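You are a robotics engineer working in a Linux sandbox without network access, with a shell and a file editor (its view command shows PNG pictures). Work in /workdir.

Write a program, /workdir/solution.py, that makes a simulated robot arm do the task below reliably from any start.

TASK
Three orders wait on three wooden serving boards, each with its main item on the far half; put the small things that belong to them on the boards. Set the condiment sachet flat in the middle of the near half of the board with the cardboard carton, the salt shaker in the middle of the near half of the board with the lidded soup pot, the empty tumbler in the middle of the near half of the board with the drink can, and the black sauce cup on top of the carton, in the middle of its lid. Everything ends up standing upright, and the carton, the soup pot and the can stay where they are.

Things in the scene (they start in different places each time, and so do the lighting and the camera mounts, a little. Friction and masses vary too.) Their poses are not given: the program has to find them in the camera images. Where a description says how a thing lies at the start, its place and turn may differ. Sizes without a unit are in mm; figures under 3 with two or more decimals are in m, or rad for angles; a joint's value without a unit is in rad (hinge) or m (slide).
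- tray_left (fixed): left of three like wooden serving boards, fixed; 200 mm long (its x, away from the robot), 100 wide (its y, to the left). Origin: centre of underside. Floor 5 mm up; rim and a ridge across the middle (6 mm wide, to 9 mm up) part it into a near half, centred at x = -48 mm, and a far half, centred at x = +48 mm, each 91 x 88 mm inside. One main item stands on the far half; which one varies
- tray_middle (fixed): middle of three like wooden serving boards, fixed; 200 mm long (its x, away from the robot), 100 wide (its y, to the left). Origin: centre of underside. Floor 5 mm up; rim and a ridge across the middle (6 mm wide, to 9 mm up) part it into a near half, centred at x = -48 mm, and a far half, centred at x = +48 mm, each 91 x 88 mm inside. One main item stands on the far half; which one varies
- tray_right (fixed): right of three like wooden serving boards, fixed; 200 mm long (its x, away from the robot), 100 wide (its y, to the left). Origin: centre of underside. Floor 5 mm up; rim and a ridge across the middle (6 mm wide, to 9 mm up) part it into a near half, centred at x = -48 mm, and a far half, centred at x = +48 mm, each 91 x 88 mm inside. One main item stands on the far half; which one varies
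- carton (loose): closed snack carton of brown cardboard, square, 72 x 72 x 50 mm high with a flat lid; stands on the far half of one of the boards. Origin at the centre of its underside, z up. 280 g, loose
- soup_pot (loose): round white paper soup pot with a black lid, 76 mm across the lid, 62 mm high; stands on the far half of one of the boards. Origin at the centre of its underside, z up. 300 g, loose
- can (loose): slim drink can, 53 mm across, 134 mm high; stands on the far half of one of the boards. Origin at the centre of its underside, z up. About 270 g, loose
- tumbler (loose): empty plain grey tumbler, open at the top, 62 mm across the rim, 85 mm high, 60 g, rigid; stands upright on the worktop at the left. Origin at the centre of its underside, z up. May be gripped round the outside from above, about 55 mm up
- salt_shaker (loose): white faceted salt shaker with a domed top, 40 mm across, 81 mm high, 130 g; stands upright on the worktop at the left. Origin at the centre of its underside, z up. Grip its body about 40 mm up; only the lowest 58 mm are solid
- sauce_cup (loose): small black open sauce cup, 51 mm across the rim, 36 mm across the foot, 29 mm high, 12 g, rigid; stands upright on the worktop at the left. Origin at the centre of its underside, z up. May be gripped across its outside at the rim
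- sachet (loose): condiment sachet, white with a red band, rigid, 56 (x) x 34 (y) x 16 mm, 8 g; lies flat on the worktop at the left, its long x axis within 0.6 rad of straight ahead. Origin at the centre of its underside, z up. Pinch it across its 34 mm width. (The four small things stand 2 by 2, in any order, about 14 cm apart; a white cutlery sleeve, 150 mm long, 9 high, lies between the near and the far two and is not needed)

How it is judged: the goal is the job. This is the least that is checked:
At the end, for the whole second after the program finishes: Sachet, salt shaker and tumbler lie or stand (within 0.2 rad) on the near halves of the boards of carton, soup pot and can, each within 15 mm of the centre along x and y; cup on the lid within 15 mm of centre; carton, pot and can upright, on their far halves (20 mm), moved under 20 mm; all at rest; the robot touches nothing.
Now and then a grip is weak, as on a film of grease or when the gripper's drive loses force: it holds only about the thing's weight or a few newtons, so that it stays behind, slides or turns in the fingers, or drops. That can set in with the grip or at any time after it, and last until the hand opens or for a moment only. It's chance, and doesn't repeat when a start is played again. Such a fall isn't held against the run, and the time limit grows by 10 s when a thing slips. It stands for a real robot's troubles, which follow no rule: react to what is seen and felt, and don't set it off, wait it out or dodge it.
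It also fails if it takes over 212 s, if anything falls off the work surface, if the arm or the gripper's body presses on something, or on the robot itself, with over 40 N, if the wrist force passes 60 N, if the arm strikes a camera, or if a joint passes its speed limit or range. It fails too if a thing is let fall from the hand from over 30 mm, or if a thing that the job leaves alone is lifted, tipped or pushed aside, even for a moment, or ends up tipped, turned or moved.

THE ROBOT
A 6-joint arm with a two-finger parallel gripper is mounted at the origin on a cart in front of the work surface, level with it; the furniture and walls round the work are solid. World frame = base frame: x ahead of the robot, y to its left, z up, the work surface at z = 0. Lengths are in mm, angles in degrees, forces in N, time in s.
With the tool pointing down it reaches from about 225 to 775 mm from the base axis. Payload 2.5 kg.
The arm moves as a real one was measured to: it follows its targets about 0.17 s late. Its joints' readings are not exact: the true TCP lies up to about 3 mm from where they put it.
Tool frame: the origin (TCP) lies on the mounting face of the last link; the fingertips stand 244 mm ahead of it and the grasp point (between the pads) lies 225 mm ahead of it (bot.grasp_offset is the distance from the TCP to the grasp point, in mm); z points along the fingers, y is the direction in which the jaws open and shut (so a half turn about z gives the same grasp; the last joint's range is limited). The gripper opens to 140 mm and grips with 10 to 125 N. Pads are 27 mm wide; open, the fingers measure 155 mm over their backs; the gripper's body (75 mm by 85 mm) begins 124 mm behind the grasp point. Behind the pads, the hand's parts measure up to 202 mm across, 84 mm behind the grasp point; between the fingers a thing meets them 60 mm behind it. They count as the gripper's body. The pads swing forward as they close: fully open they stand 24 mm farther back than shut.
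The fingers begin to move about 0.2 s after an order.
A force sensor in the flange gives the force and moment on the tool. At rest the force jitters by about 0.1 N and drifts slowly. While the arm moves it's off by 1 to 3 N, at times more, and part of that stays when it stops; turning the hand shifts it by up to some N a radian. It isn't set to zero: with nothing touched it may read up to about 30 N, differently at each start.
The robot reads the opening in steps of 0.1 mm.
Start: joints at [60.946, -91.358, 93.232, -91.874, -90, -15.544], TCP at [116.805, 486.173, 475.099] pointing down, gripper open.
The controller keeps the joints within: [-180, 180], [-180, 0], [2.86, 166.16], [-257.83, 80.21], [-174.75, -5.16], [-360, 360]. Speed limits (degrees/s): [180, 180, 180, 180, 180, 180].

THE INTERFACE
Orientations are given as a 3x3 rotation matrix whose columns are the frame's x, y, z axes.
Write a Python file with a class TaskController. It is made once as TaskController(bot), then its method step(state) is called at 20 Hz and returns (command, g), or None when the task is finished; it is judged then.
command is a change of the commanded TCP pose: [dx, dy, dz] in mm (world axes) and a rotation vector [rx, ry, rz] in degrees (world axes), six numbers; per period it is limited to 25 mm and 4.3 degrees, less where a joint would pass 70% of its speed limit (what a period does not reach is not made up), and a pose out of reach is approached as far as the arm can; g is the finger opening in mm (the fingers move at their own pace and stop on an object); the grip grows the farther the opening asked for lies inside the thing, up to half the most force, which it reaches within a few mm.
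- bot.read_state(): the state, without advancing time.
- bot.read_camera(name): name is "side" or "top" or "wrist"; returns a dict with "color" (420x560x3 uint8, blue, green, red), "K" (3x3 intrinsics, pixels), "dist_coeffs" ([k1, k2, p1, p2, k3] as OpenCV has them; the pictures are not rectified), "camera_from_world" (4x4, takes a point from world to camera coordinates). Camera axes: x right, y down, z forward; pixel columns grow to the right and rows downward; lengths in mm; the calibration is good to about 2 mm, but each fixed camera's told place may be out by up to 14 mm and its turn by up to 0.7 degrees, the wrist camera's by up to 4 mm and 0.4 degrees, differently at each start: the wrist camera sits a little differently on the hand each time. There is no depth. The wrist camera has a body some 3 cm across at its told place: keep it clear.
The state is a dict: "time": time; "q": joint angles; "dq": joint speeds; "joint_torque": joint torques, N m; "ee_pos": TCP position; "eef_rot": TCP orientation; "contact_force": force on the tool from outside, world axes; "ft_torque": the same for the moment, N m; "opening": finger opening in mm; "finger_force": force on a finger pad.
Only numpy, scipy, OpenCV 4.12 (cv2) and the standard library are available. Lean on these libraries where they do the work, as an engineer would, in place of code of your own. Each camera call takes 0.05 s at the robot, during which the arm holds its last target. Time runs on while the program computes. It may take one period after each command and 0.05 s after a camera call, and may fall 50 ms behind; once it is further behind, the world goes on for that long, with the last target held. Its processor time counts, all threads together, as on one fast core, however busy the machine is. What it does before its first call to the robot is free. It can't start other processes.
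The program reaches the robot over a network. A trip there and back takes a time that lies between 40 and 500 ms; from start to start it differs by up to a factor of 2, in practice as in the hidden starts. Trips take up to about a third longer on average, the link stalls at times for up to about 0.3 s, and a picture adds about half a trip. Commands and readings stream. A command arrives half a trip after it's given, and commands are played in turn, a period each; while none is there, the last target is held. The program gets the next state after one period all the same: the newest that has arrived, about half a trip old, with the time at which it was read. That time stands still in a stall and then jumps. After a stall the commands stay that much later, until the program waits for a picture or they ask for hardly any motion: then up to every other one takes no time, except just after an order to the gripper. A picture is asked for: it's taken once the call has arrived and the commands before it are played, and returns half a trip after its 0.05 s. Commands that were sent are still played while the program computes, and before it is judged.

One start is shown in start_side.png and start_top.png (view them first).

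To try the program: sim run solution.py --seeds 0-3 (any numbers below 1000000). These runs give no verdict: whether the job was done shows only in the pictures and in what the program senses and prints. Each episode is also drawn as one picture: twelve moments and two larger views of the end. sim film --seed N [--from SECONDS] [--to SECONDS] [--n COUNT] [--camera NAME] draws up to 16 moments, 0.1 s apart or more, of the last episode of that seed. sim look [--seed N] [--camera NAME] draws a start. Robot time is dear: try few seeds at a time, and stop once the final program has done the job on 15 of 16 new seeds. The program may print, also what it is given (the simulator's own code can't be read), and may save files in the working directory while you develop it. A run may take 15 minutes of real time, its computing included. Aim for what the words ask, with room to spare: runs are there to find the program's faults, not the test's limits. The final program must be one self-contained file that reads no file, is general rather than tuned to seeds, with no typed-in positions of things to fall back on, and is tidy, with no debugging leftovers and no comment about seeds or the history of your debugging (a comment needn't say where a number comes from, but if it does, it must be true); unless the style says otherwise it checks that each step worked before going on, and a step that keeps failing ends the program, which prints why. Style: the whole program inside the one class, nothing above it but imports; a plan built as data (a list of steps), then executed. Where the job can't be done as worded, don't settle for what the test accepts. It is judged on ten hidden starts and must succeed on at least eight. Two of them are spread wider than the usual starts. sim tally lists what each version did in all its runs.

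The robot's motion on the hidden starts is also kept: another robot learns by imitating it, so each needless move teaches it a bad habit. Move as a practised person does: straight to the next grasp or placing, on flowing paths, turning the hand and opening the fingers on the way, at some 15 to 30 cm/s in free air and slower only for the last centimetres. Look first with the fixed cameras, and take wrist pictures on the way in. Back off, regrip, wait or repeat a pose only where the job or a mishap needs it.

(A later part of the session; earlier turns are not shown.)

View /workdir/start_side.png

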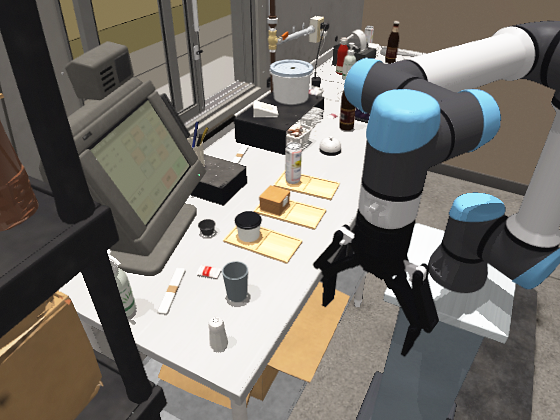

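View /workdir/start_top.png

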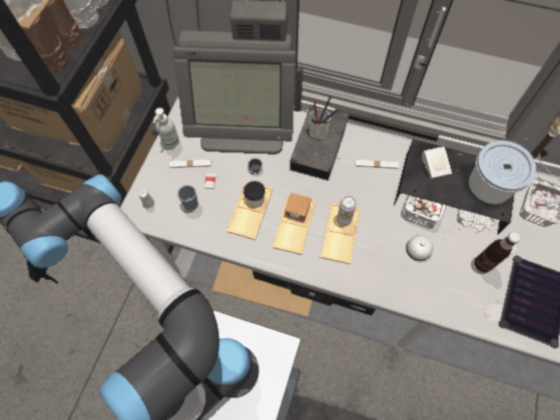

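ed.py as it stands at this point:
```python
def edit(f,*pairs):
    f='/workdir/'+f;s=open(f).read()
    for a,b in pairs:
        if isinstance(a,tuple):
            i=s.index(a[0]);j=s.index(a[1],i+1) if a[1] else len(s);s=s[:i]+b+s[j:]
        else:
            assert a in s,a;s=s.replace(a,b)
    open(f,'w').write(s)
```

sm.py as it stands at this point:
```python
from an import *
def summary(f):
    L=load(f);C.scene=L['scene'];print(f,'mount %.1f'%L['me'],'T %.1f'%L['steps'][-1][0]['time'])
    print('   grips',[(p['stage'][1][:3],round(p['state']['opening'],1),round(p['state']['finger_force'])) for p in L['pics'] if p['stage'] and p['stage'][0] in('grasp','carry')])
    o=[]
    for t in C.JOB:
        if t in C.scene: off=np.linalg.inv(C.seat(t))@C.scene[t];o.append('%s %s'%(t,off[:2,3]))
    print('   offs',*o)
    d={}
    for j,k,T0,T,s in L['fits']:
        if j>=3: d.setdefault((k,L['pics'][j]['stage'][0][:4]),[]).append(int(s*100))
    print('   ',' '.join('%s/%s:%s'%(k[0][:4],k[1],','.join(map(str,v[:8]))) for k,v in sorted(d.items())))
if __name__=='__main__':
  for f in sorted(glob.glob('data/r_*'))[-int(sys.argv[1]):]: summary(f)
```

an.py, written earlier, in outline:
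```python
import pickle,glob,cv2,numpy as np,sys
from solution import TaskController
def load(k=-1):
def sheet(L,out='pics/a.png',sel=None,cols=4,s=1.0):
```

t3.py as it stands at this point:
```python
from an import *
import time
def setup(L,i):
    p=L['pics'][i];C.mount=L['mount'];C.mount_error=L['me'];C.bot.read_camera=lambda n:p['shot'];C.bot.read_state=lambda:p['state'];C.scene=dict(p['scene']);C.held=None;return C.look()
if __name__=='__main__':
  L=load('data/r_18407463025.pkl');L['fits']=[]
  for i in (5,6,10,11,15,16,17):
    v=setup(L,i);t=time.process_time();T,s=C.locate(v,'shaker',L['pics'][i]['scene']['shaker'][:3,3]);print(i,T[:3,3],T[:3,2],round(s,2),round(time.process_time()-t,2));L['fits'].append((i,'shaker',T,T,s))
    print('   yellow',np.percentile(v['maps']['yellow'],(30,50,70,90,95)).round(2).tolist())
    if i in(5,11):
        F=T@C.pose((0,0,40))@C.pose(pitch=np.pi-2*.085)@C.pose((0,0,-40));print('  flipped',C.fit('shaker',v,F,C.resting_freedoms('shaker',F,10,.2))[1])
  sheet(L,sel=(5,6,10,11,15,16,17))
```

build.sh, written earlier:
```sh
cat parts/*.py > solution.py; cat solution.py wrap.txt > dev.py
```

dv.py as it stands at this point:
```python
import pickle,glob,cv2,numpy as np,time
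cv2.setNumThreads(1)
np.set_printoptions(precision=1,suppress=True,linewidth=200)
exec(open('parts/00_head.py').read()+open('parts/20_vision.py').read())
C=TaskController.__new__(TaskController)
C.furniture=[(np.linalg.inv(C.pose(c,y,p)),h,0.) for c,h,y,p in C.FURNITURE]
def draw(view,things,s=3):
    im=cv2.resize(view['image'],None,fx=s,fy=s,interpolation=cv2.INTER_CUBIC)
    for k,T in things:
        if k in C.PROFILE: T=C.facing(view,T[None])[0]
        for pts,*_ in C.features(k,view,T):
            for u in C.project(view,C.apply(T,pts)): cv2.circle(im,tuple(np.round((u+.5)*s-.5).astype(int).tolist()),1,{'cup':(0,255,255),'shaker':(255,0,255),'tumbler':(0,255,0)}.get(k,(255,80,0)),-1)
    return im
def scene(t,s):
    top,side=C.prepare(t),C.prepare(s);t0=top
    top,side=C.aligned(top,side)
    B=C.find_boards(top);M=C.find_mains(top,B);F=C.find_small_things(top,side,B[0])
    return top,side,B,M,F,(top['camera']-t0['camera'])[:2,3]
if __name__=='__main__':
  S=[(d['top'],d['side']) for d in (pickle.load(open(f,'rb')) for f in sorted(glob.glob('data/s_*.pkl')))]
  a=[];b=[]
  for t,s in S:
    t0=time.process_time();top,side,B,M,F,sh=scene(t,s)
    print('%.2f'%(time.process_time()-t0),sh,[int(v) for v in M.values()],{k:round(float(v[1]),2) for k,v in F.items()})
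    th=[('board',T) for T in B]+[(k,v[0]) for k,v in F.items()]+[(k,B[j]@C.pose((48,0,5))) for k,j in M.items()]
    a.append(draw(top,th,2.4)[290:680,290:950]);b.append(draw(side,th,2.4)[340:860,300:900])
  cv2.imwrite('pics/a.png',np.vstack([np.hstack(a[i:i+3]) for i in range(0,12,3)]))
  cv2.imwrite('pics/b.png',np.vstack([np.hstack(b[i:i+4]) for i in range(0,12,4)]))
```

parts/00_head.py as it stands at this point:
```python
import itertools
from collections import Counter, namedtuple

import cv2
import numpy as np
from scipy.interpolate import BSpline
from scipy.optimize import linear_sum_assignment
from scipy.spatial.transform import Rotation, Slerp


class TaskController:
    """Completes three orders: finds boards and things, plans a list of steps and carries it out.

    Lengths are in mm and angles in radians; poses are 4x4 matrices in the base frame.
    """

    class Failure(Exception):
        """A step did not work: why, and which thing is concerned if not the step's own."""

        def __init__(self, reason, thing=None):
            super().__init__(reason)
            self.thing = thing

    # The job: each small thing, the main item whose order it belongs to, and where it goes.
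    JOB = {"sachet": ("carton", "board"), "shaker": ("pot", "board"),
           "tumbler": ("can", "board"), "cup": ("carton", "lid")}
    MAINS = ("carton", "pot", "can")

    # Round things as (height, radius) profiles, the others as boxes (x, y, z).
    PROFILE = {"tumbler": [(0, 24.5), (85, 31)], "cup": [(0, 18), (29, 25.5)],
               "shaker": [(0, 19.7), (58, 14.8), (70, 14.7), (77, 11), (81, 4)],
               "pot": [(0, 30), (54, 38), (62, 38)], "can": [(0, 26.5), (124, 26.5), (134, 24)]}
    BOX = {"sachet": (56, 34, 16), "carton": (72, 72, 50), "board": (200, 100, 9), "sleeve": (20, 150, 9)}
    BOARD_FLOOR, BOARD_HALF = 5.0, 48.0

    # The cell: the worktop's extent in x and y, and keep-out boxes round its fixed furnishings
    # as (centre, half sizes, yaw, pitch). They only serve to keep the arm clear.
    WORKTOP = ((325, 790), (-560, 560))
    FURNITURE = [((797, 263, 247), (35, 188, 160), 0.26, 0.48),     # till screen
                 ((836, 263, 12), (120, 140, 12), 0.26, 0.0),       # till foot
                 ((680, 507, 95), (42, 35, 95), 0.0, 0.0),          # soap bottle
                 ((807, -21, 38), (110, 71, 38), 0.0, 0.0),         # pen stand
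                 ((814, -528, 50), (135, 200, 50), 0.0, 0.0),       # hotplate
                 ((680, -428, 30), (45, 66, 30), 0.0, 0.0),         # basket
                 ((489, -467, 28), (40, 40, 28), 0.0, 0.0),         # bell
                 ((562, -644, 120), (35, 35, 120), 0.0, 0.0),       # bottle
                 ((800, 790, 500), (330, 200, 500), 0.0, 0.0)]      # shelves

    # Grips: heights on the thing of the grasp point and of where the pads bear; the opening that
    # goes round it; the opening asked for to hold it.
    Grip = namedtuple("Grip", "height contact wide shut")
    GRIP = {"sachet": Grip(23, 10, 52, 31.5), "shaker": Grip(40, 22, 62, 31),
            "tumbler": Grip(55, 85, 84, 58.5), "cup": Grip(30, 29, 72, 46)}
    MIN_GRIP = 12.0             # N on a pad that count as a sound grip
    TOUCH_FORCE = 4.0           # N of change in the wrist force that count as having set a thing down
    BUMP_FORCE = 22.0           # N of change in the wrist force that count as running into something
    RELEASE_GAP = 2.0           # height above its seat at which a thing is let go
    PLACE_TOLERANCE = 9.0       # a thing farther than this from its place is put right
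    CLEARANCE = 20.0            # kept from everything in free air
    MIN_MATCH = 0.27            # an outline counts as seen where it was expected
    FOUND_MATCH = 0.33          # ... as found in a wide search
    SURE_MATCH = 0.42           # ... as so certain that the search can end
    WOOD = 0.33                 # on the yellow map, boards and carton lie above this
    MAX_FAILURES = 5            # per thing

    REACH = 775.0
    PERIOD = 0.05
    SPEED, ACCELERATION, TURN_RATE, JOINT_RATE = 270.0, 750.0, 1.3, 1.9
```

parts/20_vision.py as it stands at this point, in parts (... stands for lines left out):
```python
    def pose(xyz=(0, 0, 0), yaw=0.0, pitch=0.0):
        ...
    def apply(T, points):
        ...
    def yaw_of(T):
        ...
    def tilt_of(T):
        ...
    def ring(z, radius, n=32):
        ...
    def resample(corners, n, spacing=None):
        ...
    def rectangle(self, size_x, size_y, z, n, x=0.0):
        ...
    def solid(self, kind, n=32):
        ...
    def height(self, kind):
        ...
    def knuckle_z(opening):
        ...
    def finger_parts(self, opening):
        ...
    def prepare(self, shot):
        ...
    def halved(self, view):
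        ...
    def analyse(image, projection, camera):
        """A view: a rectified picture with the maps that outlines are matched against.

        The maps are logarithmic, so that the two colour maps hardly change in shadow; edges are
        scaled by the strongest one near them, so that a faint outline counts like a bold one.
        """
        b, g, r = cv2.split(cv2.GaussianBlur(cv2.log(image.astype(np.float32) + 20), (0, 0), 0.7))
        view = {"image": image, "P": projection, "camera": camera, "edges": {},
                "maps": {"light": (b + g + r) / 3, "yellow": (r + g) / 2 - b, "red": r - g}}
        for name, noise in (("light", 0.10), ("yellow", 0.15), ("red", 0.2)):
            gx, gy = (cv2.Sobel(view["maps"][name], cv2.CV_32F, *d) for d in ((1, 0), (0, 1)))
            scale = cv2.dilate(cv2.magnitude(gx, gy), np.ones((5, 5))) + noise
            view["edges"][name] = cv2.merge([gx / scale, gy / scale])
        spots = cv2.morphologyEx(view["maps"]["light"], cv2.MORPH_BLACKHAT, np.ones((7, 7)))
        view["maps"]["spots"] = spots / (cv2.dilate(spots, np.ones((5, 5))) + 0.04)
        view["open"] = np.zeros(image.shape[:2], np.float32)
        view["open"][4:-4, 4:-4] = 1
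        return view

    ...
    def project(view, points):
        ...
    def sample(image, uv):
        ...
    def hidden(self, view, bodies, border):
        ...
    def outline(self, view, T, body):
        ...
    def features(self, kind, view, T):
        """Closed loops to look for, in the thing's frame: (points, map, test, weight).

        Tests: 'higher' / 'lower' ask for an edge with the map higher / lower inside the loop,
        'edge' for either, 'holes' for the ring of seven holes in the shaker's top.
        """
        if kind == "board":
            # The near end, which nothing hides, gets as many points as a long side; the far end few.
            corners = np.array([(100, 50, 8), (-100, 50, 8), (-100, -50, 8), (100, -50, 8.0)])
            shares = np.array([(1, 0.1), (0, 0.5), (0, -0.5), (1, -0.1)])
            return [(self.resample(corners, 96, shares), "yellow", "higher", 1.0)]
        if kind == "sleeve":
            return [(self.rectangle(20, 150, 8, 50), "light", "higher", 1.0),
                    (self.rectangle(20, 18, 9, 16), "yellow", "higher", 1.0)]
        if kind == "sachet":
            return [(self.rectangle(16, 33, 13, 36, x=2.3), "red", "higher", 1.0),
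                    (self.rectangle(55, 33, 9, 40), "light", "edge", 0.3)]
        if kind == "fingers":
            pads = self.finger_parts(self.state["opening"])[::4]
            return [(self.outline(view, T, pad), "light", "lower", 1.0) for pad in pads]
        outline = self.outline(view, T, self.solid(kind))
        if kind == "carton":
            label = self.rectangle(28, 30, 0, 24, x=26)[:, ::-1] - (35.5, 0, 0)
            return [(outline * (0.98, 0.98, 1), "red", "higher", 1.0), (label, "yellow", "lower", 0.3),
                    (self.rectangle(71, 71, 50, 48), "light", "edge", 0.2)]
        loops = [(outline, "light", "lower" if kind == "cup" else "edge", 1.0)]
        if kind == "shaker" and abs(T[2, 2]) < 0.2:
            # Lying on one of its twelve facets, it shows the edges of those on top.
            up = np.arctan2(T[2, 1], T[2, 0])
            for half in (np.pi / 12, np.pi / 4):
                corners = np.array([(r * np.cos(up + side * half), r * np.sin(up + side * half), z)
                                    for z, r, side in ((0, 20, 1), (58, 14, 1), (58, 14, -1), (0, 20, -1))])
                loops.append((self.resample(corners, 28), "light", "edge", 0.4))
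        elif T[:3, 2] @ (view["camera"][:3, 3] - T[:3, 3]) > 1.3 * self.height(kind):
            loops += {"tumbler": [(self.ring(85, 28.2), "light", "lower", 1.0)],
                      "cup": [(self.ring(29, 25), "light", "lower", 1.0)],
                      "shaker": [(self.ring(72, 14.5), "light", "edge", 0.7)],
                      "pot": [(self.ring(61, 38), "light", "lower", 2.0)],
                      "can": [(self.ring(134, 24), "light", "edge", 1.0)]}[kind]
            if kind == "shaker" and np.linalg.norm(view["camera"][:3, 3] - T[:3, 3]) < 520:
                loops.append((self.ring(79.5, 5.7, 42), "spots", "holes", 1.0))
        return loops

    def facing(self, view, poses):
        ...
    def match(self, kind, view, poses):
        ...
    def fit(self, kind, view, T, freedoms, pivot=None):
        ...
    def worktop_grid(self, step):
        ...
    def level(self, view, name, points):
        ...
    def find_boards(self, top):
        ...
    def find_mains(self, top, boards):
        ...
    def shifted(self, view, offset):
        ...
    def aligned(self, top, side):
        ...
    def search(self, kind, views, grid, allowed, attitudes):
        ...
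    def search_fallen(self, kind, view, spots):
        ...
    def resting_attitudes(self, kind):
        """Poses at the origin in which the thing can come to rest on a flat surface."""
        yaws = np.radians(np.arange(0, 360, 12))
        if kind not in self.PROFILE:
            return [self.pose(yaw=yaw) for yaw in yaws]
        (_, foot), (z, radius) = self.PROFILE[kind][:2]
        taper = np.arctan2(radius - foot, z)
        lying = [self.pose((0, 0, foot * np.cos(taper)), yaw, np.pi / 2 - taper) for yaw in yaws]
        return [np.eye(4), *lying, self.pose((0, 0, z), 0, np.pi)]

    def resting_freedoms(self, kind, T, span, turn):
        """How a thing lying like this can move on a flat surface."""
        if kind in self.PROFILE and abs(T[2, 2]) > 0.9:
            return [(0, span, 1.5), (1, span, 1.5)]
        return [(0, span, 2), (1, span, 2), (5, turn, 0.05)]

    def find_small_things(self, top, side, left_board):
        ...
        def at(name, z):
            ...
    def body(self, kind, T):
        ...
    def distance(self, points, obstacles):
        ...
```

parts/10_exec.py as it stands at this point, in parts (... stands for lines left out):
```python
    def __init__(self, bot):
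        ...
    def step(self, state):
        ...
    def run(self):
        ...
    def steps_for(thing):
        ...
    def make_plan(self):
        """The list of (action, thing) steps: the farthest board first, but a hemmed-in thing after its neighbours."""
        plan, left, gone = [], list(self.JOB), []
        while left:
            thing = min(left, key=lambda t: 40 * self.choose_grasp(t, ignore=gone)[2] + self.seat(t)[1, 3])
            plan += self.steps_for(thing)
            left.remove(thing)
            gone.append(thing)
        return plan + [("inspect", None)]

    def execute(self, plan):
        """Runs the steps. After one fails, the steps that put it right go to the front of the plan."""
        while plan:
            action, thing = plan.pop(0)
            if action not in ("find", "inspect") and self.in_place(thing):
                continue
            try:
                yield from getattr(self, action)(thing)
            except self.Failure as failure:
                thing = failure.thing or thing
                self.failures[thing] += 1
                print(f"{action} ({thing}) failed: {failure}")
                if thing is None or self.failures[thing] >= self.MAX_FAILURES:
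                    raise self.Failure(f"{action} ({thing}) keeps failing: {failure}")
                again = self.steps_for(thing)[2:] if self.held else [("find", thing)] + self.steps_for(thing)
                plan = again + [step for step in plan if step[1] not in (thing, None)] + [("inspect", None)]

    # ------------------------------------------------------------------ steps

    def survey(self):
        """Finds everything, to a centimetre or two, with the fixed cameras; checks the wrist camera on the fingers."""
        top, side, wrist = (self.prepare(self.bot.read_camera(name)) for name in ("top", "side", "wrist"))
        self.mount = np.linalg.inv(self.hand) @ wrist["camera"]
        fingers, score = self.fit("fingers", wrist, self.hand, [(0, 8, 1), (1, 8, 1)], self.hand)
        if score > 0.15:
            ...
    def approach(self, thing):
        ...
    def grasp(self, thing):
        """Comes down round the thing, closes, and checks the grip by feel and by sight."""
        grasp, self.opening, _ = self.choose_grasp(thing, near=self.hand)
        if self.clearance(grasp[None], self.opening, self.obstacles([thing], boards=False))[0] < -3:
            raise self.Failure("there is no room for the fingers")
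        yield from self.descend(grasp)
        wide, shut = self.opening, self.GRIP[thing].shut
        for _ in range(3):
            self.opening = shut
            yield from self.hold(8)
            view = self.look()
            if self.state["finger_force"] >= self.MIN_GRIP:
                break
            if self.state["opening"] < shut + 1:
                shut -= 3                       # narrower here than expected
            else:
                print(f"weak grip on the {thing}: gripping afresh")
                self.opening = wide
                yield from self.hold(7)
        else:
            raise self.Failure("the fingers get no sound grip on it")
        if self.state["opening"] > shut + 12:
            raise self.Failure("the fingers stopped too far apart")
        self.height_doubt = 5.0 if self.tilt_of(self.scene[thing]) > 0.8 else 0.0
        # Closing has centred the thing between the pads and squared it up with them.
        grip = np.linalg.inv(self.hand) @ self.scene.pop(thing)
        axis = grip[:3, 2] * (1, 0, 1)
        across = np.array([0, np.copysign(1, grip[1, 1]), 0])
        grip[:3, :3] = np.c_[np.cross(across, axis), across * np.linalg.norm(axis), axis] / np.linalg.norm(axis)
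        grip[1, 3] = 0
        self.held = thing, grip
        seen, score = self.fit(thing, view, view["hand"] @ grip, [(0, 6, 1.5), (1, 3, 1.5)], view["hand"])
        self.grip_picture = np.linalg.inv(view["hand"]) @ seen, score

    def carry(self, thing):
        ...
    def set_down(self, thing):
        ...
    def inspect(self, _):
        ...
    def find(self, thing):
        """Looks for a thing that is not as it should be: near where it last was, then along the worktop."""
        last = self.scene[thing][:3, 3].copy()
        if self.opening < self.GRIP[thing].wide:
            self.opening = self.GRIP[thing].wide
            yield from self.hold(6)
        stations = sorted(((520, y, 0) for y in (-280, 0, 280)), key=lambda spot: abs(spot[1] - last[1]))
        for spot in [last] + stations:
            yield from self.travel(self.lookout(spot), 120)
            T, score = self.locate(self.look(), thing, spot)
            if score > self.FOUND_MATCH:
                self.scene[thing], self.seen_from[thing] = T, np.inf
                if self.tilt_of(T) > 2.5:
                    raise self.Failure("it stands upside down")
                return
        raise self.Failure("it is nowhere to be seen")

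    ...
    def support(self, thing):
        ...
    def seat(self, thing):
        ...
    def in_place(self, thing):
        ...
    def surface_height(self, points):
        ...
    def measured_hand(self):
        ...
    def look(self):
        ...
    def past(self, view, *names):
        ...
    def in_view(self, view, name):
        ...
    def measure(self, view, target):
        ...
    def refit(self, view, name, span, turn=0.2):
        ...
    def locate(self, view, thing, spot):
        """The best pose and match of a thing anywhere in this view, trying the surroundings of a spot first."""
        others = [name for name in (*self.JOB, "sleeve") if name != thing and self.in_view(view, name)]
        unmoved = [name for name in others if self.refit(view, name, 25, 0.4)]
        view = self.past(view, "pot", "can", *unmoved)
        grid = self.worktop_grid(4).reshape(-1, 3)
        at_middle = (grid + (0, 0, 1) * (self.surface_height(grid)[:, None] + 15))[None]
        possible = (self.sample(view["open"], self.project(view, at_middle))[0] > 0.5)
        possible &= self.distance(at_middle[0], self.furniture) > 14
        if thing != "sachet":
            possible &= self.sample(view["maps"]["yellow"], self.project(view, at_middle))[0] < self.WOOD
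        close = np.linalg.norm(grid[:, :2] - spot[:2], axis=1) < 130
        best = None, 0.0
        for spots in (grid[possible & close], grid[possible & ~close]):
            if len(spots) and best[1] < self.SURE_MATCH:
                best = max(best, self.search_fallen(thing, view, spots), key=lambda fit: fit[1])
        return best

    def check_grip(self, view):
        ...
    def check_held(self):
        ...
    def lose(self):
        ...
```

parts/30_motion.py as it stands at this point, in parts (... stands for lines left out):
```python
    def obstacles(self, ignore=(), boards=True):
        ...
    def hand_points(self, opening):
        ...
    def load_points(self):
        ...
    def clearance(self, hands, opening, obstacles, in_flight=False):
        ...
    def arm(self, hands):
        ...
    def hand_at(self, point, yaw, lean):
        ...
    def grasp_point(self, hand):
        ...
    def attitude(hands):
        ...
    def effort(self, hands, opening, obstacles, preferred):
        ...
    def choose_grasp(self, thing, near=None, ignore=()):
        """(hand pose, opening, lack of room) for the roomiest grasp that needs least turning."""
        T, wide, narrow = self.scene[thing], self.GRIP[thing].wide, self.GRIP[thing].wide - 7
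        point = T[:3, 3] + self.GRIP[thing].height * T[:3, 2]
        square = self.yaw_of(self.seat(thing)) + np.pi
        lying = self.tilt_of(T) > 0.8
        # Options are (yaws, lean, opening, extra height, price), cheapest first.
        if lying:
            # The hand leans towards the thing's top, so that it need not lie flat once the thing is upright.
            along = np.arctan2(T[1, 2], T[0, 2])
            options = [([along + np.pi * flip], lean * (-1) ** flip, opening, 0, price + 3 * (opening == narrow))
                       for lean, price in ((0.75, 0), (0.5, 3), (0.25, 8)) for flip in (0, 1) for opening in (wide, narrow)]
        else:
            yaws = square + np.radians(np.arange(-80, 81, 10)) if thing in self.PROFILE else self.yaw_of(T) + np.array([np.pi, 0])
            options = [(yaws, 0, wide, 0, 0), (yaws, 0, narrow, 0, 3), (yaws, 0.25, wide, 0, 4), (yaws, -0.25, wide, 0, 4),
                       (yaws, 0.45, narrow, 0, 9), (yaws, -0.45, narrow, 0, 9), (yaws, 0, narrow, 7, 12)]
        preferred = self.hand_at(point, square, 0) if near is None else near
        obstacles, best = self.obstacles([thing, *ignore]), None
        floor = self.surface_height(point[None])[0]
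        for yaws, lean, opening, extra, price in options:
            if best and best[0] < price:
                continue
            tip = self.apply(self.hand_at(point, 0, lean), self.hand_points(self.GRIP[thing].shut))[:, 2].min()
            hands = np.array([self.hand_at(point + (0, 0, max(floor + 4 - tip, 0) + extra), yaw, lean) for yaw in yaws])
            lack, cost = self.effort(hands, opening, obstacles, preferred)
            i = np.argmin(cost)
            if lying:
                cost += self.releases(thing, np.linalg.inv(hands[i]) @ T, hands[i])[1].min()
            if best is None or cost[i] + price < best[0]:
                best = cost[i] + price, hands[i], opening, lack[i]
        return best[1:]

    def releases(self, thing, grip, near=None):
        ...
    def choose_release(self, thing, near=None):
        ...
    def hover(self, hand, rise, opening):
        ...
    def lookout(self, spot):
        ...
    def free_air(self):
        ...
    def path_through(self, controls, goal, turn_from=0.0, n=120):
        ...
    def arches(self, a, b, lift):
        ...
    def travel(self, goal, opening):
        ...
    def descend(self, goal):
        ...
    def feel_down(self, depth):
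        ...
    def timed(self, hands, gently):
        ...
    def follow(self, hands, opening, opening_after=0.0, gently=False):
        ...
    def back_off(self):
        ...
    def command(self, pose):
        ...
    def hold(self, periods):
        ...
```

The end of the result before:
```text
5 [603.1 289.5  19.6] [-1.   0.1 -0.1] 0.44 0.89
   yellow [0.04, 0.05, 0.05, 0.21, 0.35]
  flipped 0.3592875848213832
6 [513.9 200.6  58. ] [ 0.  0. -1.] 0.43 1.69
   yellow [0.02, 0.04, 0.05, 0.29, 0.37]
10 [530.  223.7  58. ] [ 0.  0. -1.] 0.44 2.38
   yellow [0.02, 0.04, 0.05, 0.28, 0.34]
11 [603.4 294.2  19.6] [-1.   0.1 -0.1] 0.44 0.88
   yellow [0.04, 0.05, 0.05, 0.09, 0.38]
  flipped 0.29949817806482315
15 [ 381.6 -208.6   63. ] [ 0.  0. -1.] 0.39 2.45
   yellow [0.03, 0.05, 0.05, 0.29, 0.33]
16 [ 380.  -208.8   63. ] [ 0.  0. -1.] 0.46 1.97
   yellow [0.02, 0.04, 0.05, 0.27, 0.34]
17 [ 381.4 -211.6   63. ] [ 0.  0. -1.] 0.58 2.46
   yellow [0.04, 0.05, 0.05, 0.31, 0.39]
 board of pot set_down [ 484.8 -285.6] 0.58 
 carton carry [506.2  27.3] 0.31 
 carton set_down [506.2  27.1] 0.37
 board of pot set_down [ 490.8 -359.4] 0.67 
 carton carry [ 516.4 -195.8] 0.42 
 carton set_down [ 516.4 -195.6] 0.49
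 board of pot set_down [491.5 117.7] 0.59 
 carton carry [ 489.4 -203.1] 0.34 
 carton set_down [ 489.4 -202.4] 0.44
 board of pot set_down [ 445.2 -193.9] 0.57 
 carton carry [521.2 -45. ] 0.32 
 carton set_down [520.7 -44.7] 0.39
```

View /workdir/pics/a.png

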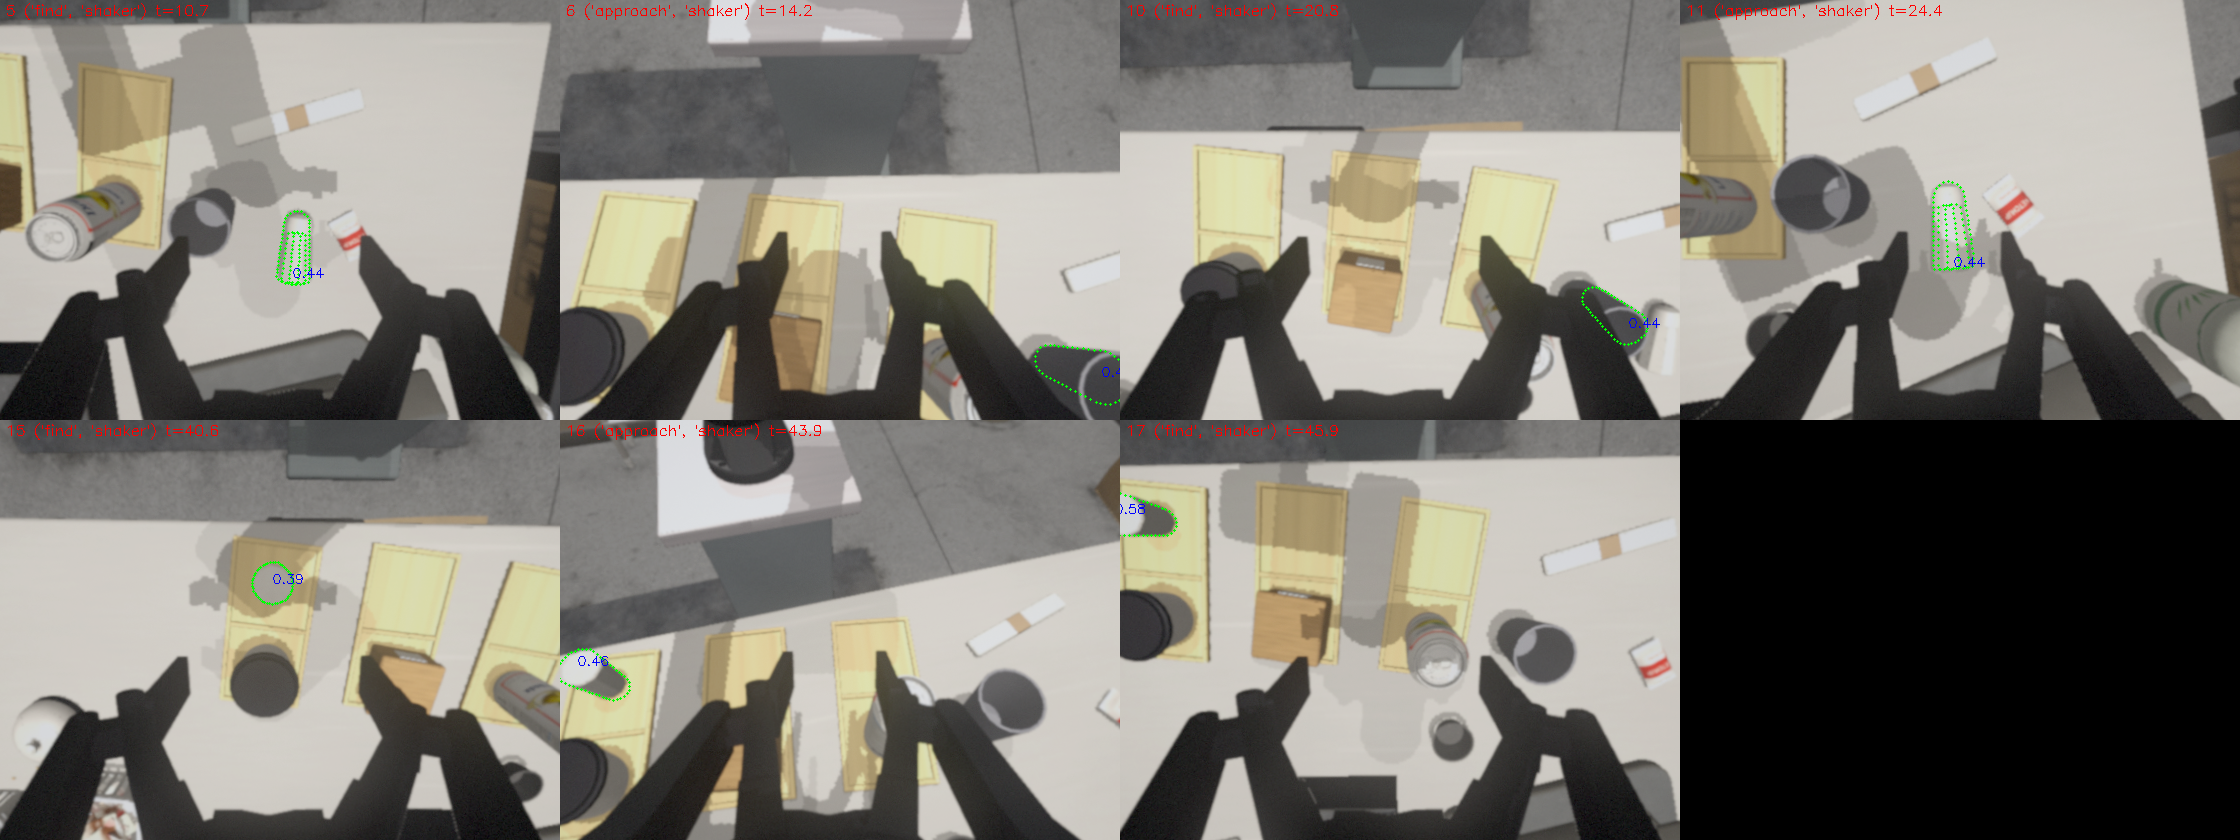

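```bash
cd /workdir; python3 - <<'E'
from ed import edit
edit('parts/00_head.py',('    WOOD = 0.33                 # on the yellow map, boards and carton lie above this\n',''))
edit('parts/20_vision.py',
("        return [np.eye(4), *lying, self.pose((0, 0, z), 0, np.pi)]","        inverted = [self.pose((0, 0, z), 0, np.pi)] if radius > foot else []\n        return [np.eye(4), *lying, *inverted]"),
("        return [(0, span, 2), (1, span, 2), (5, turn, 0.05)]","        return [(0, span, 1.8), (1, span, 1.8), (5, turn, 0.05)]"))
edit('parts/10_exec.py',
('''        others = [name for name in (*self.JOB, "sleeve") if name != thing and self.in_view(view, name)]
        unmoved = [name for name in others if self.refit(view, name, 25, 0.4)]
        view = self.past(view, "pot", "can", *unmoved)
''','''        others = [name for name in (*self.JOB, "sleeve") if name != thing]
        standing = [name for name in others if not self.in_view(view, name) or self.refit(view, name, 30, 0.4)]
        view = self.past(view, "pot", "can", *standing)
'''),
('''        if thing != "sachet":
            possible &= self.sample(view["maps"]["yellow"], self.project(view, at_middle))[0] < self.WOOD
''','''        if thing != "sachet" and possible.any():    # the others are grey, white or black
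            yellow = self.sample(view["maps"]["yellow"], self.project(view, at_middle))[0]
            possible &= yellow < np.median(yellow[possible]) + 0.14
'''),
('''        if self.opening < self.GRIP[thing].wide:
            self.opening = self.GRIP[thing].wide
            yield from self.hold(6)
''',''),
('''            raise self.Failure("the fingers get no sound grip on it")
        if self.state["opening"] > shut + 12:
            raise self.Failure("the fingers stopped too far apart")
''','''            self.opening = wide
            yield from self.hold(7)
            raise self.Failure("the fingers get no sound grip on it")
'''),
('''            if self.state["finger_force"] >= self.MIN_GRIP:''','''            if self.state["finger_force"] >= self.MIN_GRIP and self.state["opening"] < shut + 12:'''),
('print(f"weak grip on the {thing}: gripping afresh")','print(f"poor grip on the {thing}: gripping afresh")'),
("        plan, left, gone = [], list(self.JOB), []","        plan, left, gone = [], [thing for thing in self.JOB if not self.in_place(thing)], []"),
(('    def execute','    # ------------------------------------------------------------------ steps'),'''    def execute(self, plan):
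        """Runs the steps. If one fails, a held thing is carried again; any other is sought and the rest planned anew."""
        while plan:
            action, thing = plan.pop(0)
            try:
                yield from getattr(self, action)(thing)
                if action == "find":
                    plan = self.make_plan()
            except self.Failure as failure:
                thing = failure.thing or thing
                print(f"{action} ({thing}) failed: {failure}")
                self.failures[thing] += 1
                if thing is None or self.failures[thing] >= self.MAX_FAILURES:
                    raise self.Failure(f"{action} ({thing}) cannot be done: {failure}")
                if self.held:
                    plan = [("carry", thing), ("set_down", thing)] + [step for step in plan if step[1] != thing]
                else:
                    plan = [("find", thing)]

'''))
edit('parts/30_motion.py',
('''            options = [([along + np.pi * flip], lean * (-1) ** flip, opening, 0, price + 3 * (opening == narrow))
                       for lean, price in ((0.75, 0), (0.5, 3), (0.25, 8)) for flip in (0, 1) for opening in (wide, narrow)]''',
'''            options = [([along + np.pi * flip], lean * (-1) ** flip, opening, extra, price + surcharge)
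                       for opening, extra, surcharge in ((wide, 0, 0), (narrow, 0, 3), (narrow, 7, 12))
                       for lean, price in ((0.75, 0), (0.5, 3), (0.25, 8)) for flip in (0, 1)]'''),
("        # Options are (yaws, lean, opening, extra height, price), cheapest first.","        # Options are (yaws, lean, opening, extra height, price)."))
E
sh build.sh; (cat dev.py inject.txt; echo "DROP=('shaker','tumbler','cup','sachet')") > drop.py; sim run drop.py --seeds 4-7; python3 sm.py 4
```

```text
seed 4: ran (33.75 s, 6.77 s of it while the program computed)
  peaks (forces smoothed over 0.04 s; joint_speed as a share of its limit): {'wrist_N': 17.24, 'joint_speed': 0.52}
  printed:
    inject shaker 7.3
    carry (shaker) failed: it slipped out of the fingers
    inject cup 17.3
    set_down (cup) failed: it does not stand where it was let go
    approach (cup) failed: the wrist camera does not show it where it was expected
    find (cup) failed: it stands upside down
    find (cup) failed: it stands upside down
    find (cup) failed: it stands upside down
    Stopped: find (cup) cannot be done: it stands upside down
    /workdir/data/r_18699481986.pkl
seed 5: ran (16.92 s, 3.32 s of it while the program computed)
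  peaks (forces smoothed over 0.04 s; joint_speed as a share of its limit): {'wrist_N': 5.03, 'joint_speed': 0.5}
  printed:
    inject cup 7.0
    carry (cup) failed: it slipped out of the fingers
    find (cup) failed: it stands upside down
    find (cup) failed: it stands upside down
    find (cup) failed: it stands upside down
    find (cup) failed: it stands upside down
    Stopped: find (cup) cannot be done: it stands upside down
    /workdir/data/r_18664731449.pkl
seed 6: ran (42.53 s, 5.2 s of it while the program computed)
  peaks (forces smoothed over 0.04 s; joint_speed as a share of its limit): {'wrist_N': 9.51, 'joint_speed': 0.45}
  printed:
    inject shaker 7.2
    carry (shaker) failed: it slipped out of the fingers
    inject tumbler 24.9
    carry (tumbler) failed: it slipped out of the fingers
    inject cup 34.1
    carry (cup) failed: it slipped out of the fingers
    find (cup) failed: it stands upside down
    find (cup) failed: it stands upside down
    find (cup) failed: it stands upside down
    find (cup) failed: it stands upside down
    Stopped: find (cup) cannot be done: it stands upside down
    /workdir/data/r_18700568583.pkl
seed 7: ran (21.37 s, 1.43 s of it while the program computed)
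  peaks (forces smoothed over 0.04 s; joint_speed as a share of its limit): {'wrist_N': 6.73, 'joint_speed': 0.54}
  printed:
    inject tumbler 6.7
    carry (tumbler) failed: it slipped out of the fingers
    carry (tumbler) failed: the wrist camera does not show the board of can
    carry (tumbler) failed: the wrist camera does not show the board of can
    carry (tumbler) failed: the wrist camera does not show the board of can
    carry (tumbler) failed: the wrist camera does not show the board of can
    Stopped: carry (tumbler) cannot be done: the wrist camera does not show the board of can
    /workdir/data/r_18676954572.pkl
seed 4 drawn, picture: /workdir/pics/film_32_4.png
seed 5 drawn, picture: /workdir/pics/film_32_5.png
seed 6 drawn, picture: /workdir/pics/film_32_6.png
seed 7 drawn, picture: /workdir/pics/film_32_7.png
4 run
data/r_18664731449.pkl mount 0.1 T 13.5
   grips [('cup', 47.1, 30)]
   offs sachet [-70.6 721.9] shaker [-10.5 175.9] tumbler [153.8 352.8] cup [-94.8 569.1]
    cup/appr:74 cup/find:74,58,41,20,41,41,42,19 cup/gras:68 sach/appr:65 sach/find:64,63,63,63 shak/find:40,51,51,51 slee/appr:38 slee/find:37,34,36,36 tumb/find:57,56,55
data/r_18676954572.pkl mount -3.9 T 17.2
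   grips [('tum', 60.3, 49), ('tum', 59.1, 16), ('tum', 59.1, 16), ('tum', 59.1, 16), ('tum', 59.1, 16), ('tum', 59.1, 16)]
   offs sachet [ 50.8 297.1] shaker [137.7 326.9] cup [ 61.7 300.8]
    boar/appr:64 boar/carr:17,15,15,14 cart/appr:37 cup/appr:55 sach/appr:65 sach/find:62 shak/find:42 slee/appr:27 tumb/appr:57,65 tumb/carr:56,52,52,52 tumb/find:67,43,44,67,44,32,22,43 tumb/gras:64,44
data/r_18699481986.pkl mount -0.5 T 30.0
   grips [('sha', 32.5, 43), ('cup', 47.1, 31), ('cup', 60.0, 0)]
   offs sachet [109.6 428.9] shaker [ 24.  618.7] tumbler [ 85.4 111.2] cup [147.   31.5]
    boar/carr:68,62,61 can/appr:38 cart/carr:29 cup/appr:72,21 cup/carr:41,48,53,51,51,41,27,12 cup/find:43,43,24,13,13,26,27,15 cup/gras:67 cup/set_:15 pot/carr:48 sach/find:61 shak/appr:46 shak/find:40,40,28,28,33,25,23,23 shak/gras:51 slee/appr:41 slee/find:5 tumb/appr:49 tumb/find:50
data/r_18700568583.pkl mount 3.0 T 39.1
   grips [('sha', 32.8, 46), ('sha', 32.5, 41), ('sha', 32.5, 40), ('tum', 60.0, 41), ('tum', 58.5, 0), ('cup', 47.1, 30), ('cup', 46.2, 0)]
   offs sachet [ 96.1 177.8] shaker [-1.9 -5.6] tumbler [33. 82.] cup [-13.7   5.6]
    boar/appr:72,63 boar/carr:70,57 boar/set_:58 can/appr:46 cart/appr:43 cup/appr:79,73,79 cup/find:60,52,79,75,26,27,34,27 cup/gras:79 sach/appr:54 sach/find:60,65,64,65,65 shak/appr:40,47 shak/carr:30 shak/find:45,20,16,19,23,19,20,19 shak/gras:38,34 shak/set_:41 slee/appr:37 tumb/appr:50,55 tumb/find:38,39,29,29,36,33,35,29 tumb/gras:64
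```

```bash
cd /workdir; python3 - <<'E'
from an import *
ims=[]
for f,sel in (('18664731449',(5,)),('18699481986',(5,8,9,10,11,12)),('18700568583',(5,11,12,13,16,17)),('18676954572',(5,7,8))):
    L=load('data/r_%s.pkl'%f)
    for i in sel: sheet(L,'/tmp/x.png',sel=[i],cols=1);ims.append(cv2.imread('/tmp/x.png'))
cv2.imwrite('pics/a.png',np.vstack([np.hstack(ims[i:i+4]) for i in range(0,16,4)]))
E
```

View /workdir/pics/a.png

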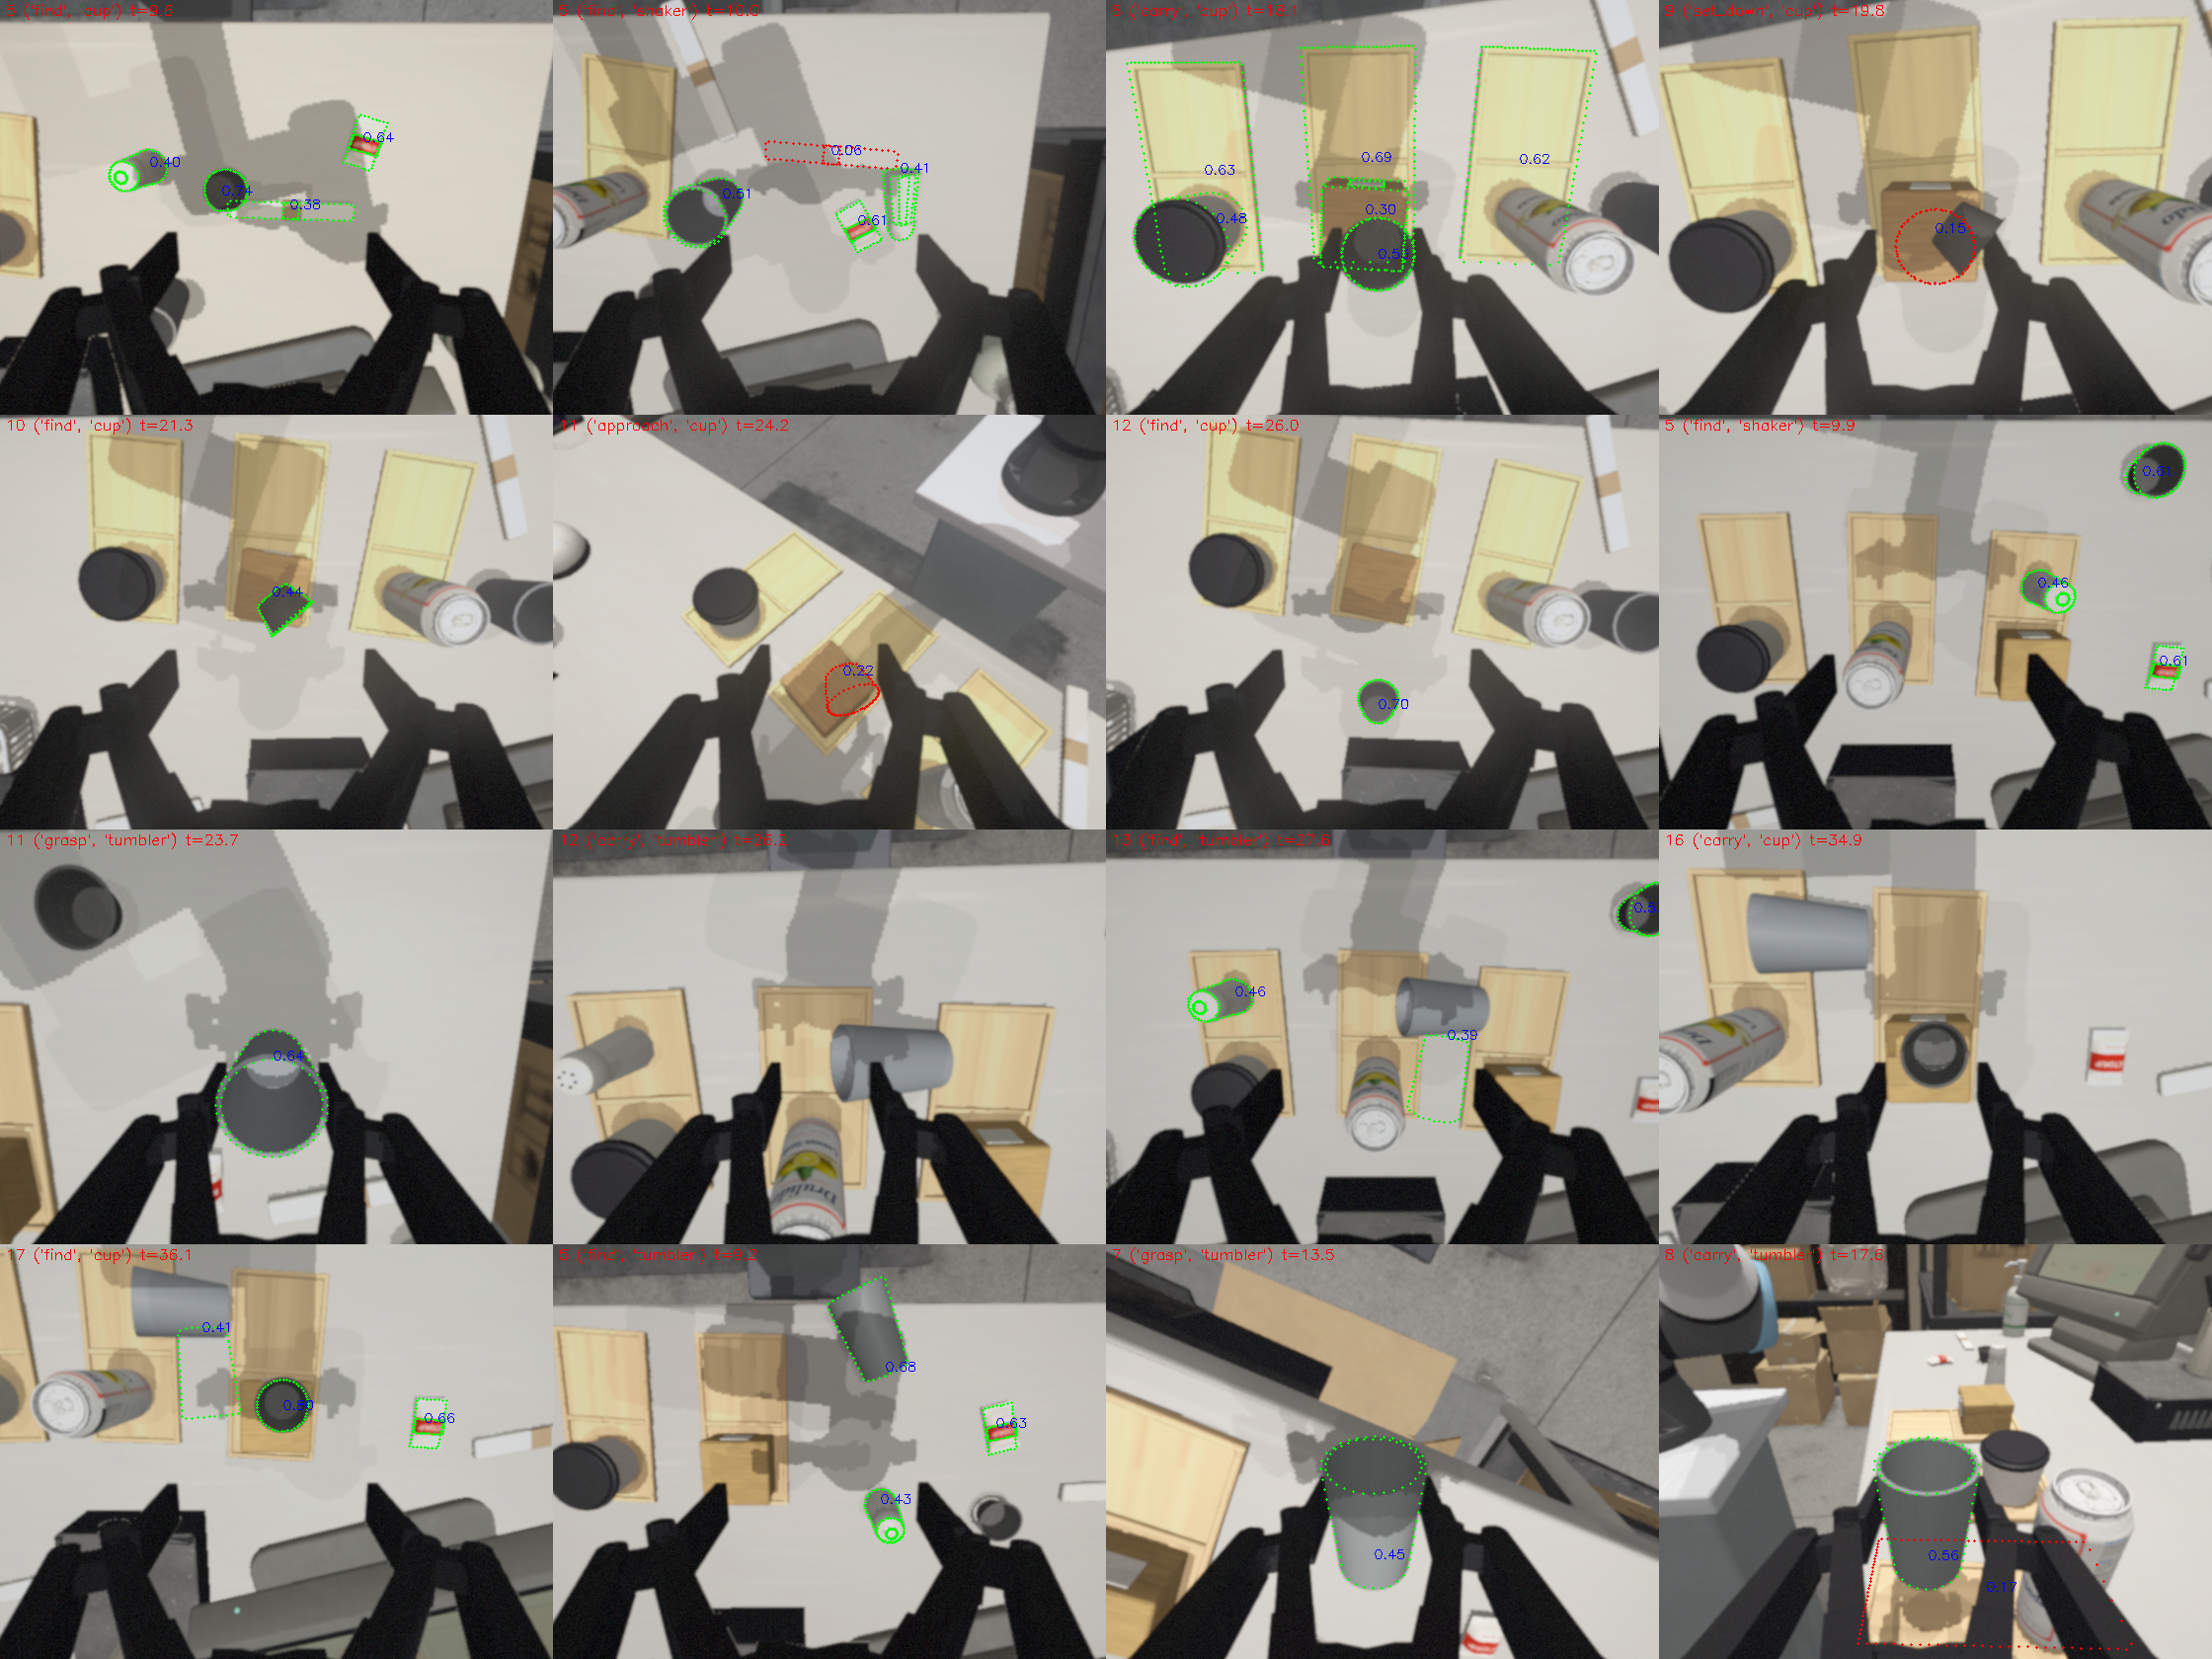

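```bash
cd /workdir; python3 - <<'E'
from ed import edit
edit('parts/20_vision.py',
('''        spots = cv2.morphologyEx(''','''        light, yellow = view["edges"]["light"], view["edges"]["yellow"]
        stronger = cv2.magnitude(*cv2.split(yellow)) > np.maximum(cv2.magnitude(*cv2.split(light)), 0.5)
        view["edges"]["any"] = np.where(stronger[..., None], yellow, light)
        spots = cv2.morphologyEx('''),
('''        loops = [(outline, "light", "lower" if kind == "cup" else "edge", 1.0)]''','''        loops = [(outline, "light", "lower", 1.0) if kind == "cup" else (outline, "any", "edge", 1.0)]'''))
E
sh build.sh; cat > t4.py <<'E'
from t3 import *
L=load('data/r_18700568583.pkl')
for i in (13,17):
    v=setup(L,i);T,s=C.locate(v,'tumbler',L['pics'][12]['hand'][:3,3]);print(T[:3,3],T[:3,2],s)
    for z in (0,5,10):
      for dp in (-.1,0,.1):
        G=C.pose((T[0,3]*0+448,L['scene']['board of can'][1,3]+105,24+z),-np.pi/2,np.pi/2-.076+dp)
        X,s=C.fit('tumbler',v,G,C.resting_freedoms('tumbler',G,36,.2));print('   ',z,dp,X[:3,3],round(s,2))
E
OMP_NUM_THREADS=1 python3 t4.py
```

```text
[512.6  49.9  24.4] [ 1.  -0.1  0.1] 0.4031389653682709
    0 -0.1 [480.4  81.6  24. ] 0.45
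    0 0 [480.4  81.   24. ] 0.32
    0 0.1 [480.6  87.5  24. ] 0.47
    5 -0.1 [479.3  81.4  29. ] 0.49
    5 0 [479.5  81.2  29. ] 0.37
    5 0.1 [479.5  85.9  29. ] 0.51
    10 -0.1 [478.8  81.   34. ] 0.47
    10 0 [478.6  81.   34. ] 0.41
    10 0.1 [478.4  84.1  34. ] 0.55
[478.1  84.4  24.4] [-0.1 -1.   0.1] 0.6819632649421692
    0 -0.1 [477.5  83.2  24. ] 0.7
    0 0 [477.9  82.8  24. ] 0.66
    0 0.1 [477.7  83.2  24. ] 0.65
    5 -0.1 [478.1  85.5  29. ] 0.69
    5 0 [478.4  85.5  29. ] 0.73
    5 0.1 [478.4  84.6  29. ] 0.69
    10 -0.1 [479.1  86.6  34. ] 0.69
    10 0 [478.8  86.8  34. ] 0.69
    10 0.1 [479.1  86.4  34. ] 0.66
```

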